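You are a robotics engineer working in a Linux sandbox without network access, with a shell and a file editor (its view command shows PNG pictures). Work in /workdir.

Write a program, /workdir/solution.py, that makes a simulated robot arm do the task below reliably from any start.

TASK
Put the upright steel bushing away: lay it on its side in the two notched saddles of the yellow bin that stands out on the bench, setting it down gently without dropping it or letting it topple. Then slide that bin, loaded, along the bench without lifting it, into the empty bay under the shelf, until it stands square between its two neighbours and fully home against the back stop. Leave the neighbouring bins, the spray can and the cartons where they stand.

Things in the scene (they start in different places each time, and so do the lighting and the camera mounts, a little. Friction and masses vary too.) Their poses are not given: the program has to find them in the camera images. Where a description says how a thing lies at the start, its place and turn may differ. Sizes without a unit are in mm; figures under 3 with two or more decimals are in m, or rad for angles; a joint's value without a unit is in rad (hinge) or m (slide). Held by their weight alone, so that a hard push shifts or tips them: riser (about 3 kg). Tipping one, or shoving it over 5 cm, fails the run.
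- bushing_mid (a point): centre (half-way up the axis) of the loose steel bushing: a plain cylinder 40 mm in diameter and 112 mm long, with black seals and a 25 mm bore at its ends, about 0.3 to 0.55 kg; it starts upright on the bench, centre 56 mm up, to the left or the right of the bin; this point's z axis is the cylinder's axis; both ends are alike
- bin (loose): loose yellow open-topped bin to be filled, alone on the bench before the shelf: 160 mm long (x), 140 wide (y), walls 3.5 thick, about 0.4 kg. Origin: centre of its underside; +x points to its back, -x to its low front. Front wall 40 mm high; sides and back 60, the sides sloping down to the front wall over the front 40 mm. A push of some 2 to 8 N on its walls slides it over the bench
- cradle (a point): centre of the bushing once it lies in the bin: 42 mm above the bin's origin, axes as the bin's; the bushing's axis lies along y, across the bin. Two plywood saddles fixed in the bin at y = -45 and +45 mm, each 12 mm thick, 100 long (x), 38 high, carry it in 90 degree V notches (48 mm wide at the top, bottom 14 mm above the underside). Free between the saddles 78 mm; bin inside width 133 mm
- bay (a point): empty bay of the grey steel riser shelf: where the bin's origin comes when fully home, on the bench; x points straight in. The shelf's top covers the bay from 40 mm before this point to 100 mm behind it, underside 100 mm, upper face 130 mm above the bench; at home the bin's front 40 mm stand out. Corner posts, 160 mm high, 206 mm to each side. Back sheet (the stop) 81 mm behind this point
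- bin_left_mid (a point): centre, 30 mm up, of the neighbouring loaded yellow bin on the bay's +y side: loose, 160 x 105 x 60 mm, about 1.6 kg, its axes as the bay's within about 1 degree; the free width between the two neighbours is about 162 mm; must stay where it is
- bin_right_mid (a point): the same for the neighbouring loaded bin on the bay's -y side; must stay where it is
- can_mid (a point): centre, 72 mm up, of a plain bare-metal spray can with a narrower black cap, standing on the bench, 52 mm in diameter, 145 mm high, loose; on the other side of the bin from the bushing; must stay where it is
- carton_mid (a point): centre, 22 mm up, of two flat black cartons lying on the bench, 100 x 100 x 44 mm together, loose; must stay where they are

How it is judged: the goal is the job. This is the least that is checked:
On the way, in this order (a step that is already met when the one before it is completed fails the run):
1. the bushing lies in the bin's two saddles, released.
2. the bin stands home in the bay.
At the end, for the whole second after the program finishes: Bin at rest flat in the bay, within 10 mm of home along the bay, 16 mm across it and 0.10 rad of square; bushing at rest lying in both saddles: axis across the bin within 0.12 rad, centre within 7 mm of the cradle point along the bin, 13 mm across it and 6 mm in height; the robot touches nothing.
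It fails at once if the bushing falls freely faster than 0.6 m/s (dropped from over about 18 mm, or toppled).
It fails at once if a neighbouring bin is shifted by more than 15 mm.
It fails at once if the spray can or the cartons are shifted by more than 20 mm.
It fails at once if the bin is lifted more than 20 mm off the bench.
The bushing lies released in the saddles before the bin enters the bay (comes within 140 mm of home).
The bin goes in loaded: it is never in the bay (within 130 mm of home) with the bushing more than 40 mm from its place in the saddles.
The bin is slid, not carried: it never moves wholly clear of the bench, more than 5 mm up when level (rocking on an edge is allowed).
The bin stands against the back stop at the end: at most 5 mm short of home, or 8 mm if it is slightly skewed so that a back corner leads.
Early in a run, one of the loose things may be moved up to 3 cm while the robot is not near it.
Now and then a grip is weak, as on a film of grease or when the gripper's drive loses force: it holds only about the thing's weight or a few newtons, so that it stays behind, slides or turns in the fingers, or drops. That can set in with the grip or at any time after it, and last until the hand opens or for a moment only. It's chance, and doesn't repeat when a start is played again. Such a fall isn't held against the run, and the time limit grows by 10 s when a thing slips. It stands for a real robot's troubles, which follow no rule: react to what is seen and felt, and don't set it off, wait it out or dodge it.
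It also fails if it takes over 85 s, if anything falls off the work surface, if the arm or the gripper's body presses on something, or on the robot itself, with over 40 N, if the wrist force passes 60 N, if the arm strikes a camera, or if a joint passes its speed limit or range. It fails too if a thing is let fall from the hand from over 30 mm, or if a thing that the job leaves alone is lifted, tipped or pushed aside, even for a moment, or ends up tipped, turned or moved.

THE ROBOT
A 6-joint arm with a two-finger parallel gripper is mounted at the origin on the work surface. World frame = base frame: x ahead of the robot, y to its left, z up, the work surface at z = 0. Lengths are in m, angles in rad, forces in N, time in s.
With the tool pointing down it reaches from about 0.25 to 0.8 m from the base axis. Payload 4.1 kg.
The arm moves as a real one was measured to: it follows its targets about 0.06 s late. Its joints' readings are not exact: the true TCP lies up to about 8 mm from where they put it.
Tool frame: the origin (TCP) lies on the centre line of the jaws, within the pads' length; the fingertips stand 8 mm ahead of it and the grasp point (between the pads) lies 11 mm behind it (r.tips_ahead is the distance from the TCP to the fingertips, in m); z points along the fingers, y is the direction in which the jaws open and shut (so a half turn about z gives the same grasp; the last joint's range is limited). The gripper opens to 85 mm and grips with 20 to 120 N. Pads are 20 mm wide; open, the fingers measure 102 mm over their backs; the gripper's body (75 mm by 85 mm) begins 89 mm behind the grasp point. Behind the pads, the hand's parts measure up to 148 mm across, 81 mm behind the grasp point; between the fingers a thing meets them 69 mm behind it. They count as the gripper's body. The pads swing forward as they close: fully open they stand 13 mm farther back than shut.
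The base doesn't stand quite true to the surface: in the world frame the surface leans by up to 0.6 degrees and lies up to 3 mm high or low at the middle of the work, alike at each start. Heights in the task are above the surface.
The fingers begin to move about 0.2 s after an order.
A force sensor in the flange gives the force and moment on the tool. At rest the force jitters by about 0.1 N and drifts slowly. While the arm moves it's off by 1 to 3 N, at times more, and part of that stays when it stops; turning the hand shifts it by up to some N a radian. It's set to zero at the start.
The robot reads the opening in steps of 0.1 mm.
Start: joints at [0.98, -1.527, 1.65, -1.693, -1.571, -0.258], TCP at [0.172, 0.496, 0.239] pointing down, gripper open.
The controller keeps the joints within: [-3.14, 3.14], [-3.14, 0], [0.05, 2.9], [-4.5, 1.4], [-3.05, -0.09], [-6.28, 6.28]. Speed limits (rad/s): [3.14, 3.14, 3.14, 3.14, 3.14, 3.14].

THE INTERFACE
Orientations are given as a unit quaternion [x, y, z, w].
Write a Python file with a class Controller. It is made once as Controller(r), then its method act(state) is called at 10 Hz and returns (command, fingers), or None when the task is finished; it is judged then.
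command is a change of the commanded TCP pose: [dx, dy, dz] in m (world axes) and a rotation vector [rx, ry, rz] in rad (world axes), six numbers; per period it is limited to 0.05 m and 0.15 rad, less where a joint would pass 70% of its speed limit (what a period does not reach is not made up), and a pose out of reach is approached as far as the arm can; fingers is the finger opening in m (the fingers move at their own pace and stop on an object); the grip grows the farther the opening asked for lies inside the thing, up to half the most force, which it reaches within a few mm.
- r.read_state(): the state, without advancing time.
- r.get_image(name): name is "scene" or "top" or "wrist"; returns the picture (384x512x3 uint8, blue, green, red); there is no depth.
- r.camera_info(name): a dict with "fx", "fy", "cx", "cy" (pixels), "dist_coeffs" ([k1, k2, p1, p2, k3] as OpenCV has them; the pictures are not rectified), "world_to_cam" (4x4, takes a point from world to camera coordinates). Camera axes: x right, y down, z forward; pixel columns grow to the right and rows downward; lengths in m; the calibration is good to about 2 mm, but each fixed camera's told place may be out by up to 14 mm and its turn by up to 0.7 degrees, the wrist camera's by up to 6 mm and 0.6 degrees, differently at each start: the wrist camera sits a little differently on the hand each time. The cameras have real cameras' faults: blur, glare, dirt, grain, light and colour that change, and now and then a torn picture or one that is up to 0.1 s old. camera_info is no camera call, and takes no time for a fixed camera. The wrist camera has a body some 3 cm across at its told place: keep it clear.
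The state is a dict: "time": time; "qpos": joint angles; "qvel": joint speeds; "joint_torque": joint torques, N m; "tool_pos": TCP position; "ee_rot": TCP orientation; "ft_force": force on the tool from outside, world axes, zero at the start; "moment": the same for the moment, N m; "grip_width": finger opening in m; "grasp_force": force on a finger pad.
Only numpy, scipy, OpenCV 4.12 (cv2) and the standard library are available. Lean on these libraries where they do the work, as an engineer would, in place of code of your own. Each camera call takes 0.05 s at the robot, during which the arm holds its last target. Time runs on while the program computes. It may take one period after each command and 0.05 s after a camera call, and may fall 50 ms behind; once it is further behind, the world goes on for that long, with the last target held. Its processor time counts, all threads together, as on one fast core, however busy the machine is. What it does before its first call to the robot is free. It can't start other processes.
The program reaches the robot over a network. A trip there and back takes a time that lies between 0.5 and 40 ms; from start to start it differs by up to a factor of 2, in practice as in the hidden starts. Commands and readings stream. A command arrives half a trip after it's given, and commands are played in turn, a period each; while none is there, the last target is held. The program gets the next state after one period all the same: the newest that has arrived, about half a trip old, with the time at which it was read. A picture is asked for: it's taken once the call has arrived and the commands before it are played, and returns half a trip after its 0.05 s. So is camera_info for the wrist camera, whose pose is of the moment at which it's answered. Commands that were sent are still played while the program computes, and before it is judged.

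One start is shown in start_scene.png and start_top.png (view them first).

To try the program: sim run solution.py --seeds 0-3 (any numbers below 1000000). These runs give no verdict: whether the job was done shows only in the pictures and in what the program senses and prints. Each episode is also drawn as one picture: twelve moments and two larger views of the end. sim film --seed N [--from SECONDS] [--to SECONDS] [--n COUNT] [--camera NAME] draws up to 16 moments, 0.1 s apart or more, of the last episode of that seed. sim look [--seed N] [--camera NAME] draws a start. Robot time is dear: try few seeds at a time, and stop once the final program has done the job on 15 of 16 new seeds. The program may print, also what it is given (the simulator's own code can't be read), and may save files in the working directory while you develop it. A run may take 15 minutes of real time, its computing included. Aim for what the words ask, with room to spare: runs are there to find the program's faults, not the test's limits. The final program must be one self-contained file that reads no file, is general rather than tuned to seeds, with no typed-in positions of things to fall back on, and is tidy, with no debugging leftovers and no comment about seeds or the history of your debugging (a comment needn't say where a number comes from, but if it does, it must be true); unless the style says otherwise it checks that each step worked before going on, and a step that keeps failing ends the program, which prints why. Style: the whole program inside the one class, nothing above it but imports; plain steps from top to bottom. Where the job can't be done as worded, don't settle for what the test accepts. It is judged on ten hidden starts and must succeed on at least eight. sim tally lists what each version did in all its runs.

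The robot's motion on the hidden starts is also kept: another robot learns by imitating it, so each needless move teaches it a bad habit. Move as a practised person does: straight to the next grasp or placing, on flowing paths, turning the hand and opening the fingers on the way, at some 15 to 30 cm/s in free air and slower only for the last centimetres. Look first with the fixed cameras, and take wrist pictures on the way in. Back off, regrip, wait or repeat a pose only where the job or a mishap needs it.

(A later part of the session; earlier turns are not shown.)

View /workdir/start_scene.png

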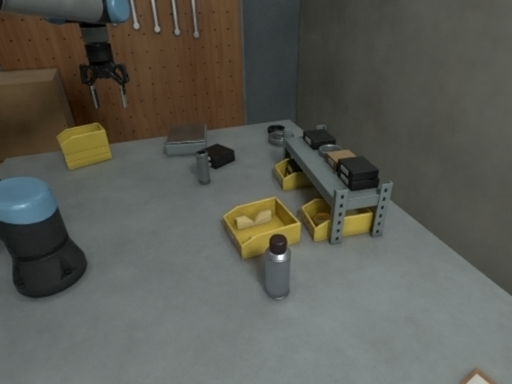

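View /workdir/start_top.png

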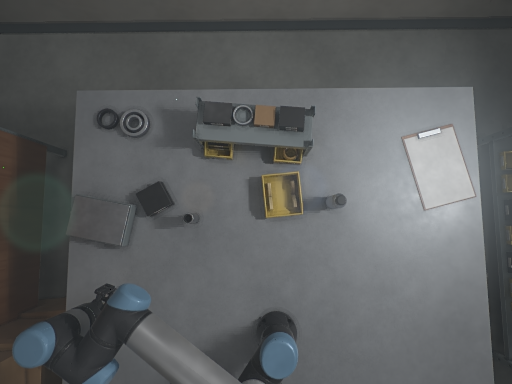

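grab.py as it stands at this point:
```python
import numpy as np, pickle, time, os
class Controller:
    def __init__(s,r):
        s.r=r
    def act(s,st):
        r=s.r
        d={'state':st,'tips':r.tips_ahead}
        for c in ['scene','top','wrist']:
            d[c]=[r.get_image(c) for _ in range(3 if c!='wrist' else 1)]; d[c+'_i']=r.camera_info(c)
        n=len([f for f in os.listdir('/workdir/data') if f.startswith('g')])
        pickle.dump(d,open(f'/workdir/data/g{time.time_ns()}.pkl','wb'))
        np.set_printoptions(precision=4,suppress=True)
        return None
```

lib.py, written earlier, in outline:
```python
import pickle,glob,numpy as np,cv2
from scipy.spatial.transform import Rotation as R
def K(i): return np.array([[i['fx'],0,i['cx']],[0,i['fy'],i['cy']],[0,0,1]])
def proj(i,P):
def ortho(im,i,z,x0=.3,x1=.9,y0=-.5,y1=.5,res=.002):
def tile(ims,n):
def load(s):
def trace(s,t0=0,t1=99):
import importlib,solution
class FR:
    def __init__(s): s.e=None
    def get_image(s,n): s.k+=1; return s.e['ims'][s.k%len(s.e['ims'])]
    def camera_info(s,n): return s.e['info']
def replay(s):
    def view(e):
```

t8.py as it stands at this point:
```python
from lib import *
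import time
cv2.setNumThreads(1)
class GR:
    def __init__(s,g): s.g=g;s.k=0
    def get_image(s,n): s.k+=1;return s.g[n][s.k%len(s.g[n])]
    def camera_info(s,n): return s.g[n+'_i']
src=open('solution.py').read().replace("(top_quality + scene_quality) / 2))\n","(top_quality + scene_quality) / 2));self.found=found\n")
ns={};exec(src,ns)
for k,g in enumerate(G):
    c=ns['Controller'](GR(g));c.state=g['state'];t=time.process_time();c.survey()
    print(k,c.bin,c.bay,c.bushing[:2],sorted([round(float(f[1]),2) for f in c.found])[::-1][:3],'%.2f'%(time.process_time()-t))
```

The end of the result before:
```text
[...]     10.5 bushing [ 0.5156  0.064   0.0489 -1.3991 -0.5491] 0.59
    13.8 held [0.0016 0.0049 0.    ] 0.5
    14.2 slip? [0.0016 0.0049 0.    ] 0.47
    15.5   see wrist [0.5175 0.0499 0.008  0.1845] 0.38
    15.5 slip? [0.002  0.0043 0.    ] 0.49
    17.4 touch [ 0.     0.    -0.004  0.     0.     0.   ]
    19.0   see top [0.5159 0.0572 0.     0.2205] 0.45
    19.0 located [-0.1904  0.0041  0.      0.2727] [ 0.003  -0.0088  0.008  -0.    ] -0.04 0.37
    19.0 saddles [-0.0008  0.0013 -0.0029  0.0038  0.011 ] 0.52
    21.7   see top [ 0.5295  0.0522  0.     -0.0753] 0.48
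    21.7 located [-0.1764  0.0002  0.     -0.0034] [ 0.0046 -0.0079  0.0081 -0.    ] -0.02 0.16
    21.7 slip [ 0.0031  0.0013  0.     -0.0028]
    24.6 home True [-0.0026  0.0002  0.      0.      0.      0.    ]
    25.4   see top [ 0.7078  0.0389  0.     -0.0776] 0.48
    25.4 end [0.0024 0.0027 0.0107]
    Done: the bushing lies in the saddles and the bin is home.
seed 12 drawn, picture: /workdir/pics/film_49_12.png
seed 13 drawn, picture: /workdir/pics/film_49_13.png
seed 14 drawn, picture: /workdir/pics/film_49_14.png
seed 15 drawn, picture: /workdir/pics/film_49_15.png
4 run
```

```bash
cd /workdir; sim run grab.py --seeds 100-135 | tail -1; sed -i 's/;self.found=found/;found[-1]+=(top_quality,scene_quality);self.found=found/; s/^ns={}/src=src.replace("return max(found, key=lambda fit: fit[1])","return max(found, key=lambda fit: fit[1])[:2]");ns={}/' t8.py; sed -i 's/    print(k,c.bin.*/    F=sorted(c.found,key=lambda f:-f[1]);print(k,c.relative(c.bin,c.bay),c.bay[:2],c.bushing[:2],[np.round(f[1:],2) for f in F[:2]],F[1][0][:2]);ims.append(ortho(g["top"][0],g["top_i"],.112,res=.004));[cv2.circle(ims[-1],(int((.5-f[0][1])\/.004),int((.9-f[0][0])\/.004)),9,col,1) for f,col in zip(F,((0,255,0),(0,0,255)))]/; s/^for k,g/ims=[]\nfor k,g/' t8.py; echo "cv2.imwrite('m.png',tile(ims,7))" >> t8.py; python3 t8.py
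```

View /workdir/m.png

```text
36 run
0 [-0.2068 -0.1443  0.     -0.0611] [0.7466 0.0672] [0.5739 0.3069] [array([0.49, 0.47, 0.51]), array([0.23, 0.16, 0.29])] [ 0.4748 -0.3385]
1 [-0.1909 -0.0135  0.     -0.1137] [0.6879 0.083 ] [ 0.5516 -0.2629] [array([0.53, 0.45, 0.61]), array([0.27, 0.36, 0.19])] [0.4821 0.5695]
2 [-0.2053 -0.0701  0.      0.1446] [0.7354 0.0745] [ 0.5576 -0.2587] [array([0.53, 0.43, 0.64]), array([0.35, 0.38, 0.31])] [0.5337 0.385 ]
3 [-0.1902  0.0519  0.      0.2104] [ 0.7048 -0.0478] [0.3838 0.3294] [array([0.48, 0.48, 0.48]), array([0.38, 0.34, 0.42])] [ 0.4178 -0.2814]
4 [-0.2143  0.1293  0.      0.2163] [ 0.717  -0.0842] [0.4517 0.2227] [array([0.55, 0.5 , 0.59]), array([0.34, 0.29, 0.38])] [ 0.4918 -0.2847]
5 [-0.2309 -0.0289  0.      0.0227] [0.7348 0.0435] [ 0.5005 -0.3135] [array([0.58, 0.47, 0.68]), array([0.24, 0.2 , 0.27])] [0.4819 0.3845]
6 [-0.2253  0.1887  0.      0.1792] [ 0.7208 -0.1427] [0.4194 0.2799] [array([0.48, 0.34, 0.61]), array([0.25, 0.24, 0.26])] [ 0.4751 -0.3072]
7 [-0.2159 -0.0032  0.      0.0739] [ 0.7266 -0.0166] [0.5619 0.24  ] [array([0.51, 0.5 , 0.52]), array([0.29, 0.28, 0.31])] [ 0.4538 -0.3574]
8 [-0.2228 -0.1388  0.     -0.0715] [0.7249 0.1024] [ 0.4712 -0.4256] [array([0.61, 0.6 , 0.62]), array([0.24, 0.3 , 0.18])] [0.4493 0.3233]
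9 [-0.2015  0.0338  0.      0.0918] [0.7225 0.0192] [ 0.5353 -0.3425] [array([0.6 , 0.57, 0.63]), array([0.17, 0.13, 0.21])] [0.5745 0.3294]
10 [-0.1983  0.0463  0.      0.2909] [ 0.7064 -0.03  ] [0.3861 0.2299] [array([0.52, 0.43, 0.61]), array([0.16, 0.21, 0.11])] [0.3498 0.5354]
11 [-0.2087 -0.0439  0.      0.2261] [0.7142 0.0007] [0.4596 0.209 ] [array([0.46, 0.3 , 0.63]), array([0.27, 0.29, 0.25])] [ 0.5186 -0.3626]
12 [-0.2207 -0.0935  0.      0.0449] [0.7328 0.0576] [0.4028 0.2437] [array([0.56, 0.5 , 0.62]), array([0.24, 0.24, 0.23])] [ 0.4453 -0.2236]
13 [-0.1995  0.0424  0.      0.0066] [ 0.7153 -0.0511] [ 0.4742 -0.3758] [array([0.61, 0.58, 0.63]), array([0.19, 0.18, 0.19])] [0.5712 0.3364]
14 [-0.1999  0.169   0.     -0.0585] [ 0.726  -0.1136] [ 0.5317 -0.1555] [array([0.58, 0.48, 0.69]), array([0.24, 0.3 , 0.18])] [0.4158 0.3507]
15 [-0.1914  0.0048  0.      0.287 ] [0.7051 0.0363] [0.4032 0.246 ] [array([0.5 , 0.37, 0.64]), array([0.27, 0.25, 0.28])] [ 0.4402 -0.2924]
16 [-0.2349  0.0581  0.     -0.2123] [0.7245 0.0068] [0.4053 0.3533] [array([0.51, 0.53, 0.5 ]), array([0.2 , 0.21, 0.19])] [0.4703 0.5534]
17 [-0.2184  0.0728  0.      0.277 ] [ 0.7143 -0.0688] [ 0.5791 -0.4048] [array([0.58, 0.6 , 0.55]), array([0.23, 0.35, 0.11])] [0.4976 0.2712]
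18 [-0.2116  0.0472  0.     -0.1715] [ 0.7301 -0.0091] [0.5926 0.2734] [array([0.54, 0.43, 0.64]), array([0.25, 0.25, 0.26])] [ 0.4142 -0.247 ]
19 [-0.2011 -0.1414  0.      0.1471] [0.7342 0.1507] [0.5526 0.308 ] [array([0.47, 0.47, 0.48]), array([0.24, 0.26, 0.22])] [ 0.4359 -0.3271]
20 [-0.2255  0.0624  0.      0.0144] [ 0.738  -0.1177] [ 0.4454 -0.314 ] [array([0.54, 0.44, 0.65]), array([0.3 , 0.36, 0.24])] [0.4355 0.3037]
21 [-0.2108  0.0765  0.      0.1129] [ 0.712  -0.1067] [ 0.5512 -0.3972] [array([0.56, 0.54, 0.59]), array([0.2 , 0.3 , 0.09])] [0.4858 0.5157]
22 [-0.1745  0.0001  0.      0.2816] [0.7053 0.0053] [ 0.4781 -0.4161] [array([0.49, 0.42, 0.55]), array([0.26, 0.27, 0.25])] [ 0.6656 -0.207 ]
23 [-0.2138 -0.0144  0.     -0.2714] [0.7257 0.1064] [ 0.4804 -0.3641] [array([0.5 , 0.43, 0.57]), array([0.25, 0.37, 0.13])] [0.4839 0.2673]
24 [-0.1955 -0.0258  0.      0.0542] [0.7011 0.0566] [0.4962 0.2735] [array([0.48, 0.54, 0.43]), array([0.27, 0.31, 0.22])] [ 0.4437 -0.2935]
25 [-0.198  -0.0042  0.     -0.2166] [ 0.7183 -0.0489] [ 0.4511 -0.3733] [array([0.38, 0.37, 0.38]), array([0.18, 0.21, 0.15])] [0.4576 0.4941]
26 [-0.1966  0.0263  0.      0.2054] [ 0.7017 -0.0801] [ 0.3486 -0.3158] [array([0.49, 0.37, 0.61]), array([0.28, 0.36, 0.2 ])] [0.4622 0.2551]
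27 [-0.1903 -0.1263  0.      0.0138] [0.7165 0.1131] [0.4898 0.3461] [array([0.44, 0.39, 0.49]), array([0.33, 0.26, 0.4 ])] [ 0.4928 -0.2781]
28 [-0.2175  0.0306  0.     -0.1231] [ 0.7287 -0.0911] [0.3775 0.2024] [array([0.55, 0.45, 0.65]), array([0.26, 0.22, 0.29])] [ 0.4295 -0.3439]
29 [-0.2017 -0.1715  0.      0.1931] [0.7173 0.109 ] [0.4841 0.1927] [array([0.58, 0.62, 0.54]), array([0.25, 0.27, 0.24])] [ 0.5058 -0.3231]
30 [-0.2028  0.0011  0.      0.0741] [0.685  0.0131] [ 0.5609 -0.3115] [array([0.56, 0.52, 0.59]), array([0.28, 0.32, 0.23])] [0.4322 0.3387]
31 [-0.2211  0.0431  0.      0.1976] [ 0.7279 -0.0658] [ 0.434  -0.4089] [array([0.61, 0.58, 0.64]), array([0.25, 0.29, 0.22])] [0.4162 0.2936]
32 [-0.2027 -0.0023  0.      0.1005] [0.7251 0.033 ] [0.3301 0.3851] [array([0.46, 0.4 , 0.53]), array([0.34, 0.35, 0.33])] [ 0.4522 -0.3167]
33 [-0.2106  0.0191  0.      0.0935] [ 0.7308 -0.053 ] [0.5498 0.2918] [array([0.48, 0.44, 0.52]), array([0.22, 0.19, 0.26])] [ 0.5388 -0.3423]
34 [-0.2037 -0.0389  0.      0.2113] [ 0.7036 -0.0084] [0.4533 0.1533] [array([0.47, 0.54, 0.41]), array([0.37, 0.36, 0.37])] [ 0.4289 -0.3031]
35 [-0.2087 -0.0885  0.      0.0164] [0.7096 0.0579] [ 0.3344 -0.3534] [array([0.59, 0.52, 0.66]), array([0.28, 0.33, 0.23])] [0.4867 0.3023]
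36 [-0.193  -0.0124  0.     -0.2042] [0.7031 0.0946] [0.5129 0.4195] [array([0.52, 0.52, 0.52]), array([0.17, 0.18, 0.15])] [0.4868 0.5625]
37 [-0.2263  0.1603  0.      0.2044] [ 0.7198 -0.114 ] [ 0.3893 -0.3845] [array([0.55, 0.57, 0.53]), array([0.22, 0.27, 0.18])] [0.502  0.2894]
38 [-0.227   0.0303  0.      0.1091] [ 0.7365 -0.0514] [ 0.5983 -0.2741] [array([0.57, 0.58, 0.56]), array([0.19, 0.16, 0.23])] [0.4803 0.3706]
39 [-0.2177  0.0089  0.      0.0131] [0.7238 0.0079] [ 0.5033 -0.4187] [array([0.54, 0.5 , 0.59]), array([0.2 , 0.27, 0.13])] [0.448  0.2763]
40 [-0.1997  0.1255  0.     -0.0998] [ 0.7137 -0.1704] [0.4178 0.1978] [array([0.56, 0.48, 0.65]), array([0.24, 0.27, 0.21])] [ 0.4236 -0.3174]
41 [-0.212  -0.0549  0.      0.0302] [0.7188 0.0357] [ 0.3664 -0.2466] [array([0.53, 0.41, 0.66]), array([0.26, 0.31, 0.21])] [0.4908 0.272 ]
42 [-0.2072 -0.0166  0.      0.0463] [ 0.7075 -0.0455] [ 0.4412 -0.3355] [array([0.52, 0.46, 0.58]), array([0.28, 0.32, 0.25])] [0.4556 0.3254]
Traceback (most recent call last):
  File "/workdir/t8.py", line 12, in <module>
    c=ns['Controller'](GR(g));c.state=g['state'];t=time.process_time();c.survey()
                                                                       ~~~~~~~~^^
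  File "<string>", line 97, in survey
Controller.Failed: the fixed cameras do not show the bin, the bay and the bushing clearly
```

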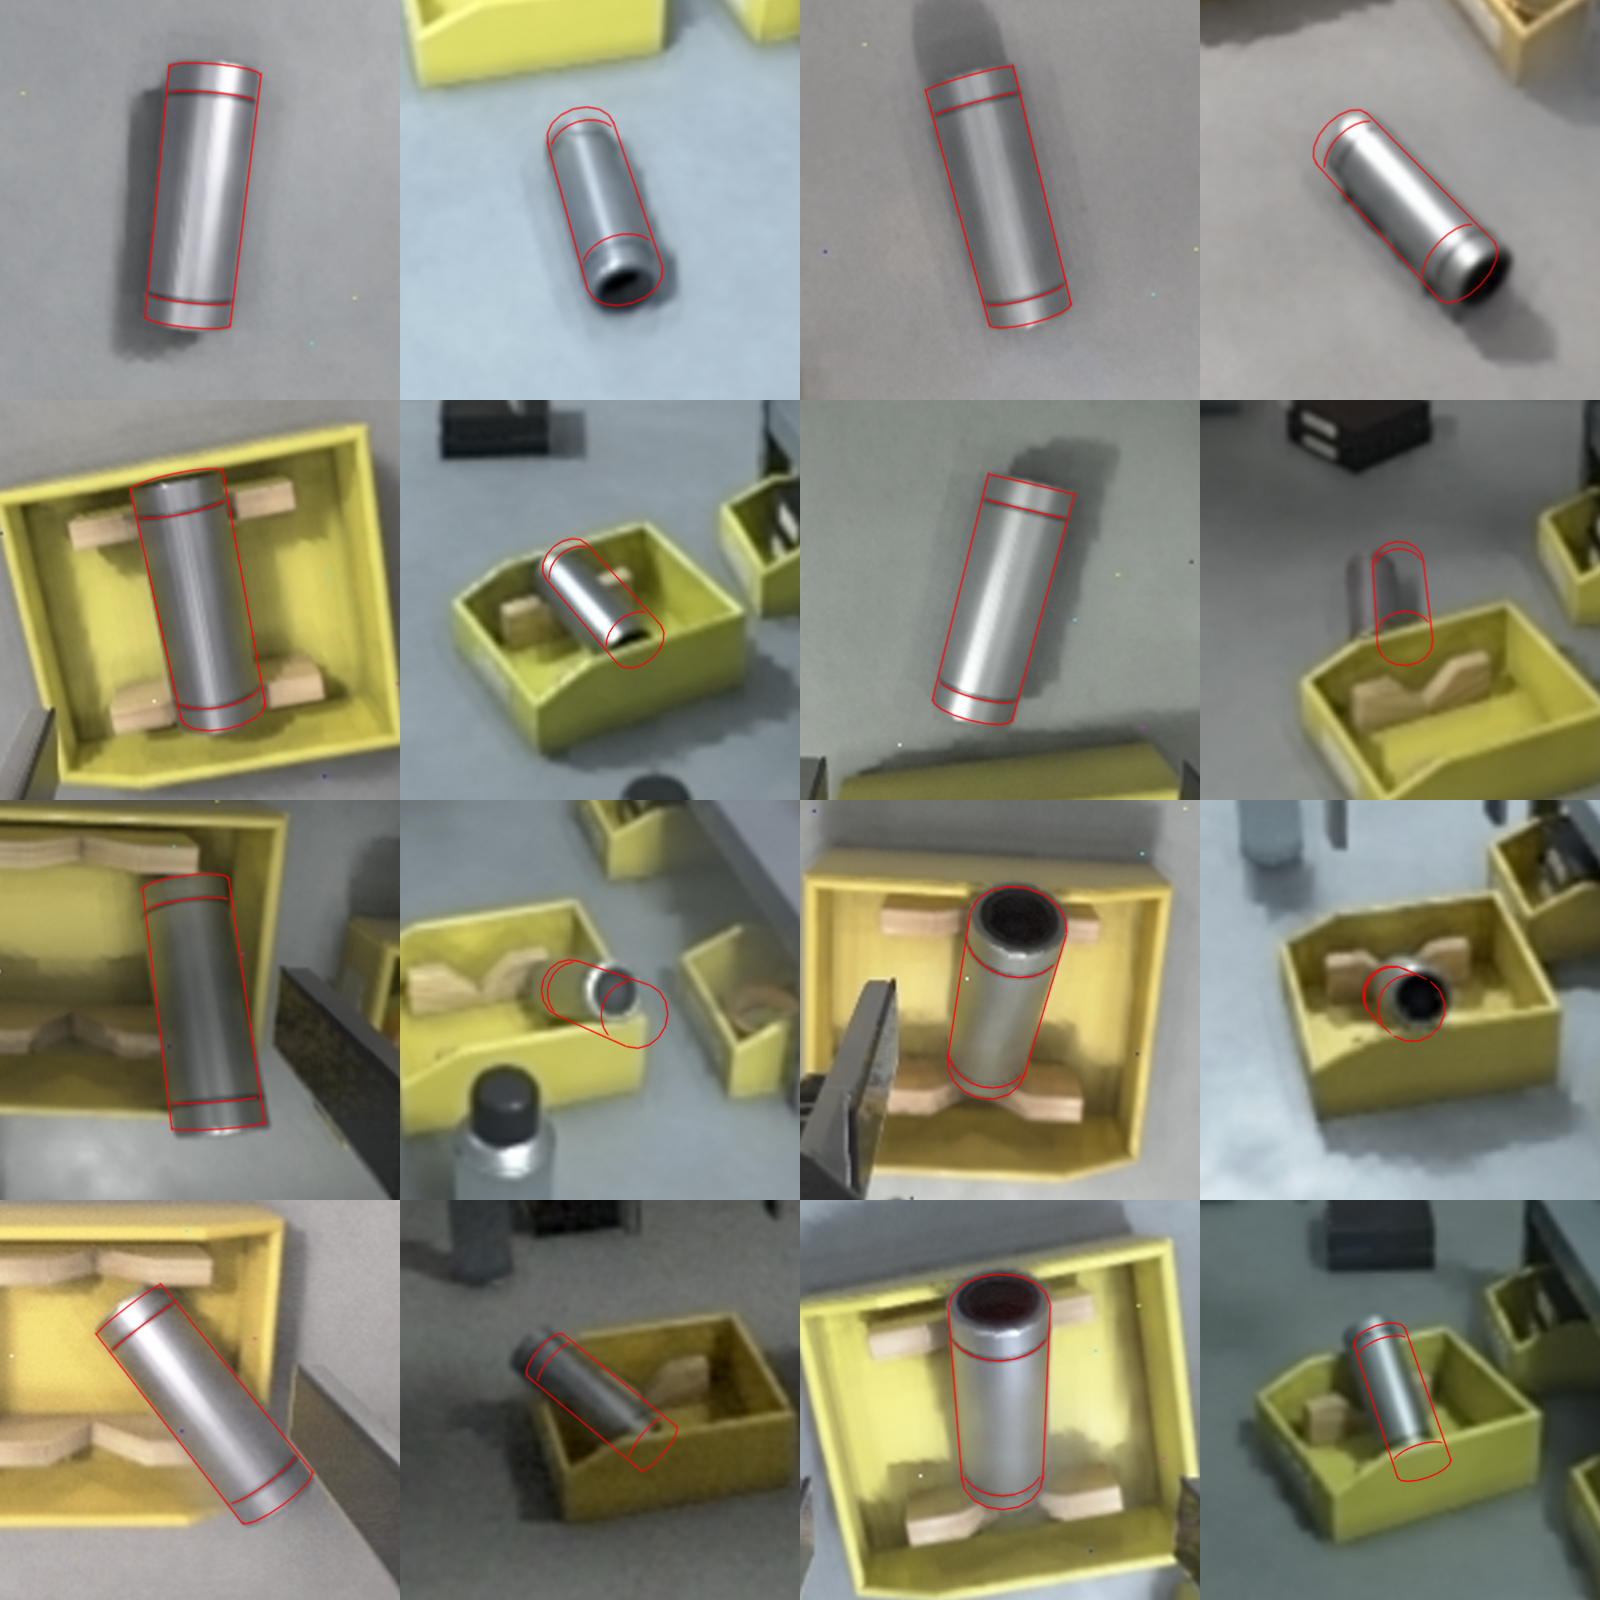

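```bash
cd /workdir; sed -i 's/;c.survey()$/;c.log=lambda *a:print("   ",a) if a[0]=="survey" and (min(a[2],a[4])<.4 or a[6]<.4) else 0\n    try: c.survey()\n    except c.Failed: print("FAILED",k,[(f[0][:2],np.round(f[1:],2)) for f in c.found])/' t8.py; python3 t8.py | tail -32; python3 -c "
from lib import *
cv2.imwrite('m2.png',cv2.resize(tile([G[k][c][0] for k in (43,25) for c in ('top','scene')],2),None,fx=1.7,fy=1.7))"
```

View /workdir/m2.png

View /workdir/m.png

```text
31 [-0.2211  0.0431  0.      0.1976] [ 0.7279 -0.0658] [ 0.434  -0.4089] [array([0.61, 0.58, 0.64]), array([0.25, 0.29, 0.22])] [0.4162 0.2936]
    ('survey', array([0.5231, 0.0488, 0.    , 0.0113]), np.float64(0.5142675638198853), array([ 0.7251,  0.033 ,  0.    , -0.0892]), np.float64(0.37689149379730225), array([0.3301, 0.3851, 0.056 , 0.    , 1.5708]), np.float64(0.46368613094091415))
32 [-0.2027 -0.0023  0.      0.1005] [0.7251 0.033 ] [0.3301 0.3851] [array([0.46, 0.4 , 0.53]), array([0.34, 0.35, 0.33])] [ 0.4522 -0.3167]
33 [-0.2106  0.0191  0.      0.0935] [ 0.7308 -0.053 ] [0.5498 0.2918] [array([0.48, 0.44, 0.52]), array([0.22, 0.19, 0.26])] [ 0.5388 -0.3423]
34 [-0.2037 -0.0389  0.      0.2113] [ 0.7036 -0.0084] [0.4533 0.1533] [array([0.47, 0.54, 0.41]), array([0.37, 0.36, 0.37])] [ 0.4289 -0.3031]
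35 [-0.2087 -0.0885  0.      0.0164] [0.7096 0.0579] [ 0.3344 -0.3534] [array([0.59, 0.52, 0.66]), array([0.28, 0.33, 0.23])] [0.4867 0.3023]
36 [-0.193  -0.0124  0.     -0.2042] [0.7031 0.0946] [0.5129 0.4195] [array([0.52, 0.52, 0.52]), array([0.17, 0.18, 0.15])] [0.4868 0.5625]
37 [-0.2263  0.1603  0.      0.2044] [ 0.7198 -0.114 ] [ 0.3893 -0.3845] [array([0.55, 0.57, 0.53]), array([0.22, 0.27, 0.18])] [0.502  0.2894]
38 [-0.227   0.0303  0.      0.1091] [ 0.7365 -0.0514] [ 0.5983 -0.2741] [array([0.57, 0.58, 0.56]), array([0.19, 0.16, 0.23])] [0.4803 0.3706]
39 [-0.2177  0.0089  0.      0.0131] [0.7238 0.0079] [ 0.5033 -0.4187] [array([0.54, 0.5 , 0.59]), array([0.2 , 0.27, 0.13])] [0.448  0.2763]
40 [-0.1997  0.1255  0.     -0.0998] [ 0.7137 -0.1704] [0.4178 0.1978] [array([0.56, 0.48, 0.65]), array([0.24, 0.27, 0.21])] [ 0.4236 -0.3174]
41 [-0.212  -0.0549  0.      0.0302] [0.7188 0.0357] [ 0.3664 -0.2466] [array([0.53, 0.41, 0.66]), array([0.26, 0.31, 0.21])] [0.4908 0.272 ]
42 [-0.2072 -0.0166  0.      0.0463] [ 0.7075 -0.0455] [ 0.4412 -0.3355] [array([0.52, 0.46, 0.58]), array([0.28, 0.32, 0.25])] [0.4556 0.3254]
    ('survey', array([ 0.5255, -0.0235,  0.    ,  0.0726]), np.float64(0.4835428297519684), array([ 0.75  , -0.0479,  0.    , -0.053 ]), np.float64(0.3738831877708435), array([0.4993, 0.2586, 0.056 , 0.    , 1.5708]), np.float64(0.2828051447868347))
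    ('survey', array([ 0.5255, -0.0234,  0.    ,  0.0726]), np.float64(0.48114344477653503), array([ 0.7501, -0.0477,  0.    , -0.0526]), np.float64(0.3764100670814514), array([0.4995, 0.2588, 0.056 , 0.    , 1.5708]), np.float64(0.2728017531335354))
    ('survey', array([ 0.5255, -0.0235,  0.    ,  0.0724]), np.float64(0.4825974404811859), array([ 0.7501, -0.0478,  0.    , -0.0554]), np.float64(0.37423545122146606), array([0.4995, 0.2587, 0.056 , 0.    , 1.5708]), np.float64(0.2788088793555895))
FAILED 43 [(array([0.4985, 0.3584]), array([0.15, 0.18, 0.12])), (array([0.4594, 0.5164]), array([0.12, 0.16, 0.07])), (array([0.4995, 0.2587]), array([0.28, 0.41, 0.15])), (array([0.4034, 0.5166]), array([0.06, 0.1 , 0.02])), (array([0.5338, 0.4728]), array([0.13, 0.2 , 0.06])), (array([0.4601, 0.4179]), array([0.12, 0.21, 0.03]))]
43 [-0.2256  0.0119  0.      0.1278] [ 0.7501 -0.0478] [0.4995 0.2587] [array([0.28, 0.41, 0.15]), array([0.15, 0.18, 0.12])] [0.4985 0.3584]
    ('survey', array([ 0.4988,  0.0318,  0.    , -0.2207]), np.float64(0.478508859872818), array([ 0.7002, -0.0004,  0.    , -0.0621]), np.float64(0.4642620384693146), array([0.4791, 0.3309, 0.056 , 0.    , 1.5708]), np.float64(0.3628703405459722))
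44 [-0.203   0.0197  0.     -0.1585] [ 0.7002 -0.0004] [0.4791 0.3309] [array([0.36, 0.28, 0.45]), array([0.27, 0.22, 0.32])] [ 0.4398 -0.3302]
45 [-0.202  -0.1603  0.     -0.0513] [0.7393 0.1358] [0.5028 0.3911] [array([0.49, 0.54, 0.44]), array([0.2, 0.2, 0.2])] [0.6718 0.2209]
46 [-0.1942 -0.0632  0.     -0.1985] [0.6964 0.0758] [ 0.504  -0.1477] [array([0.48, 0.41, 0.55]), array([0.22, 0.16, 0.27])] [0.4947 0.357 ]
    ('survey', array([ 0.525 , -0.0014,  0.    , -0.106 ]), np.float64(0.4873417913913727), array([0.7193, 0.0628, 0.    , 0.0732]), np.float64(0.3312373757362366), array([0.5552, 0.3784, 0.056 , 0.    , 1.5708]), np.float64(0.483793651064237))
47 [-0.1985 -0.0498  0.     -0.1792] [0.7193 0.0628] [0.5552 0.3784] [array([0.48, 0.44, 0.53]), array([0.3, 0.3, 0.3])] [ 0.443  -0.3214]
48 [-0.2092 -0.0254  0.     -0.1057] [0.7276 0.0471] [ 0.6196 -0.3373] [array([0.56, 0.53, 0.59]), array([0.28, 0.37, 0.19])] [0.5474 0.2373]
49 [-0.2133  0.0581  0.      0.0504] [ 0.715 -0.025] [ 0.3506 -0.3014] [array([0.58, 0.53, 0.64]), array([0.27, 0.19, 0.36])] [0.4894 0.3424]
50 [-0.1976 -0.0308  0.     -0.    ] [ 0.7142 -0.0055] [0.4131 0.2792] [array([0.46, 0.48, 0.43]), array([0.36, 0.39, 0.34])] [ 0.4493 -0.2674]
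51 [-0.2145 -0.0853  0.     -0.1463] [0.7278 0.0216] [0.5538 0.1452] [array([0.63, 0.58, 0.68]), array([0.31, 0.36, 0.26])] [ 0.4102 -0.3423]
52 [-0.2198  0.0387  0.     -0.2231] [0.7393 0.0296] [0.4866 0.2798] [array([0.41, 0.42, 0.4 ]), array([0.25, 0.26, 0.24])] [ 0.5362 -0.3414]
53 [-0.2421 -0.0422  0.     -0.2271] [0.7406 0.0188] [ 0.4115 -0.27  ] [array([0.57, 0.51, 0.63]), array([0.28, 0.36, 0.19])] [0.4245 0.2915]
54 [-0.2114  0.0805  0.     -0.0169] [ 0.7312 -0.0597] [ 0.582  -0.2345] [array([0.54, 0.45, 0.64]), array([0.19, 0.17, 0.21])] [0.5054 0.5549]
55 [-0.2227  0.0925  0.     -0.175 ] [ 0.7305 -0.0306] [ 0.4183 -0.3045] [array([0.61, 0.54, 0.68]), array([0.29, 0.42, 0.16])] [0.4823 0.2613]
```

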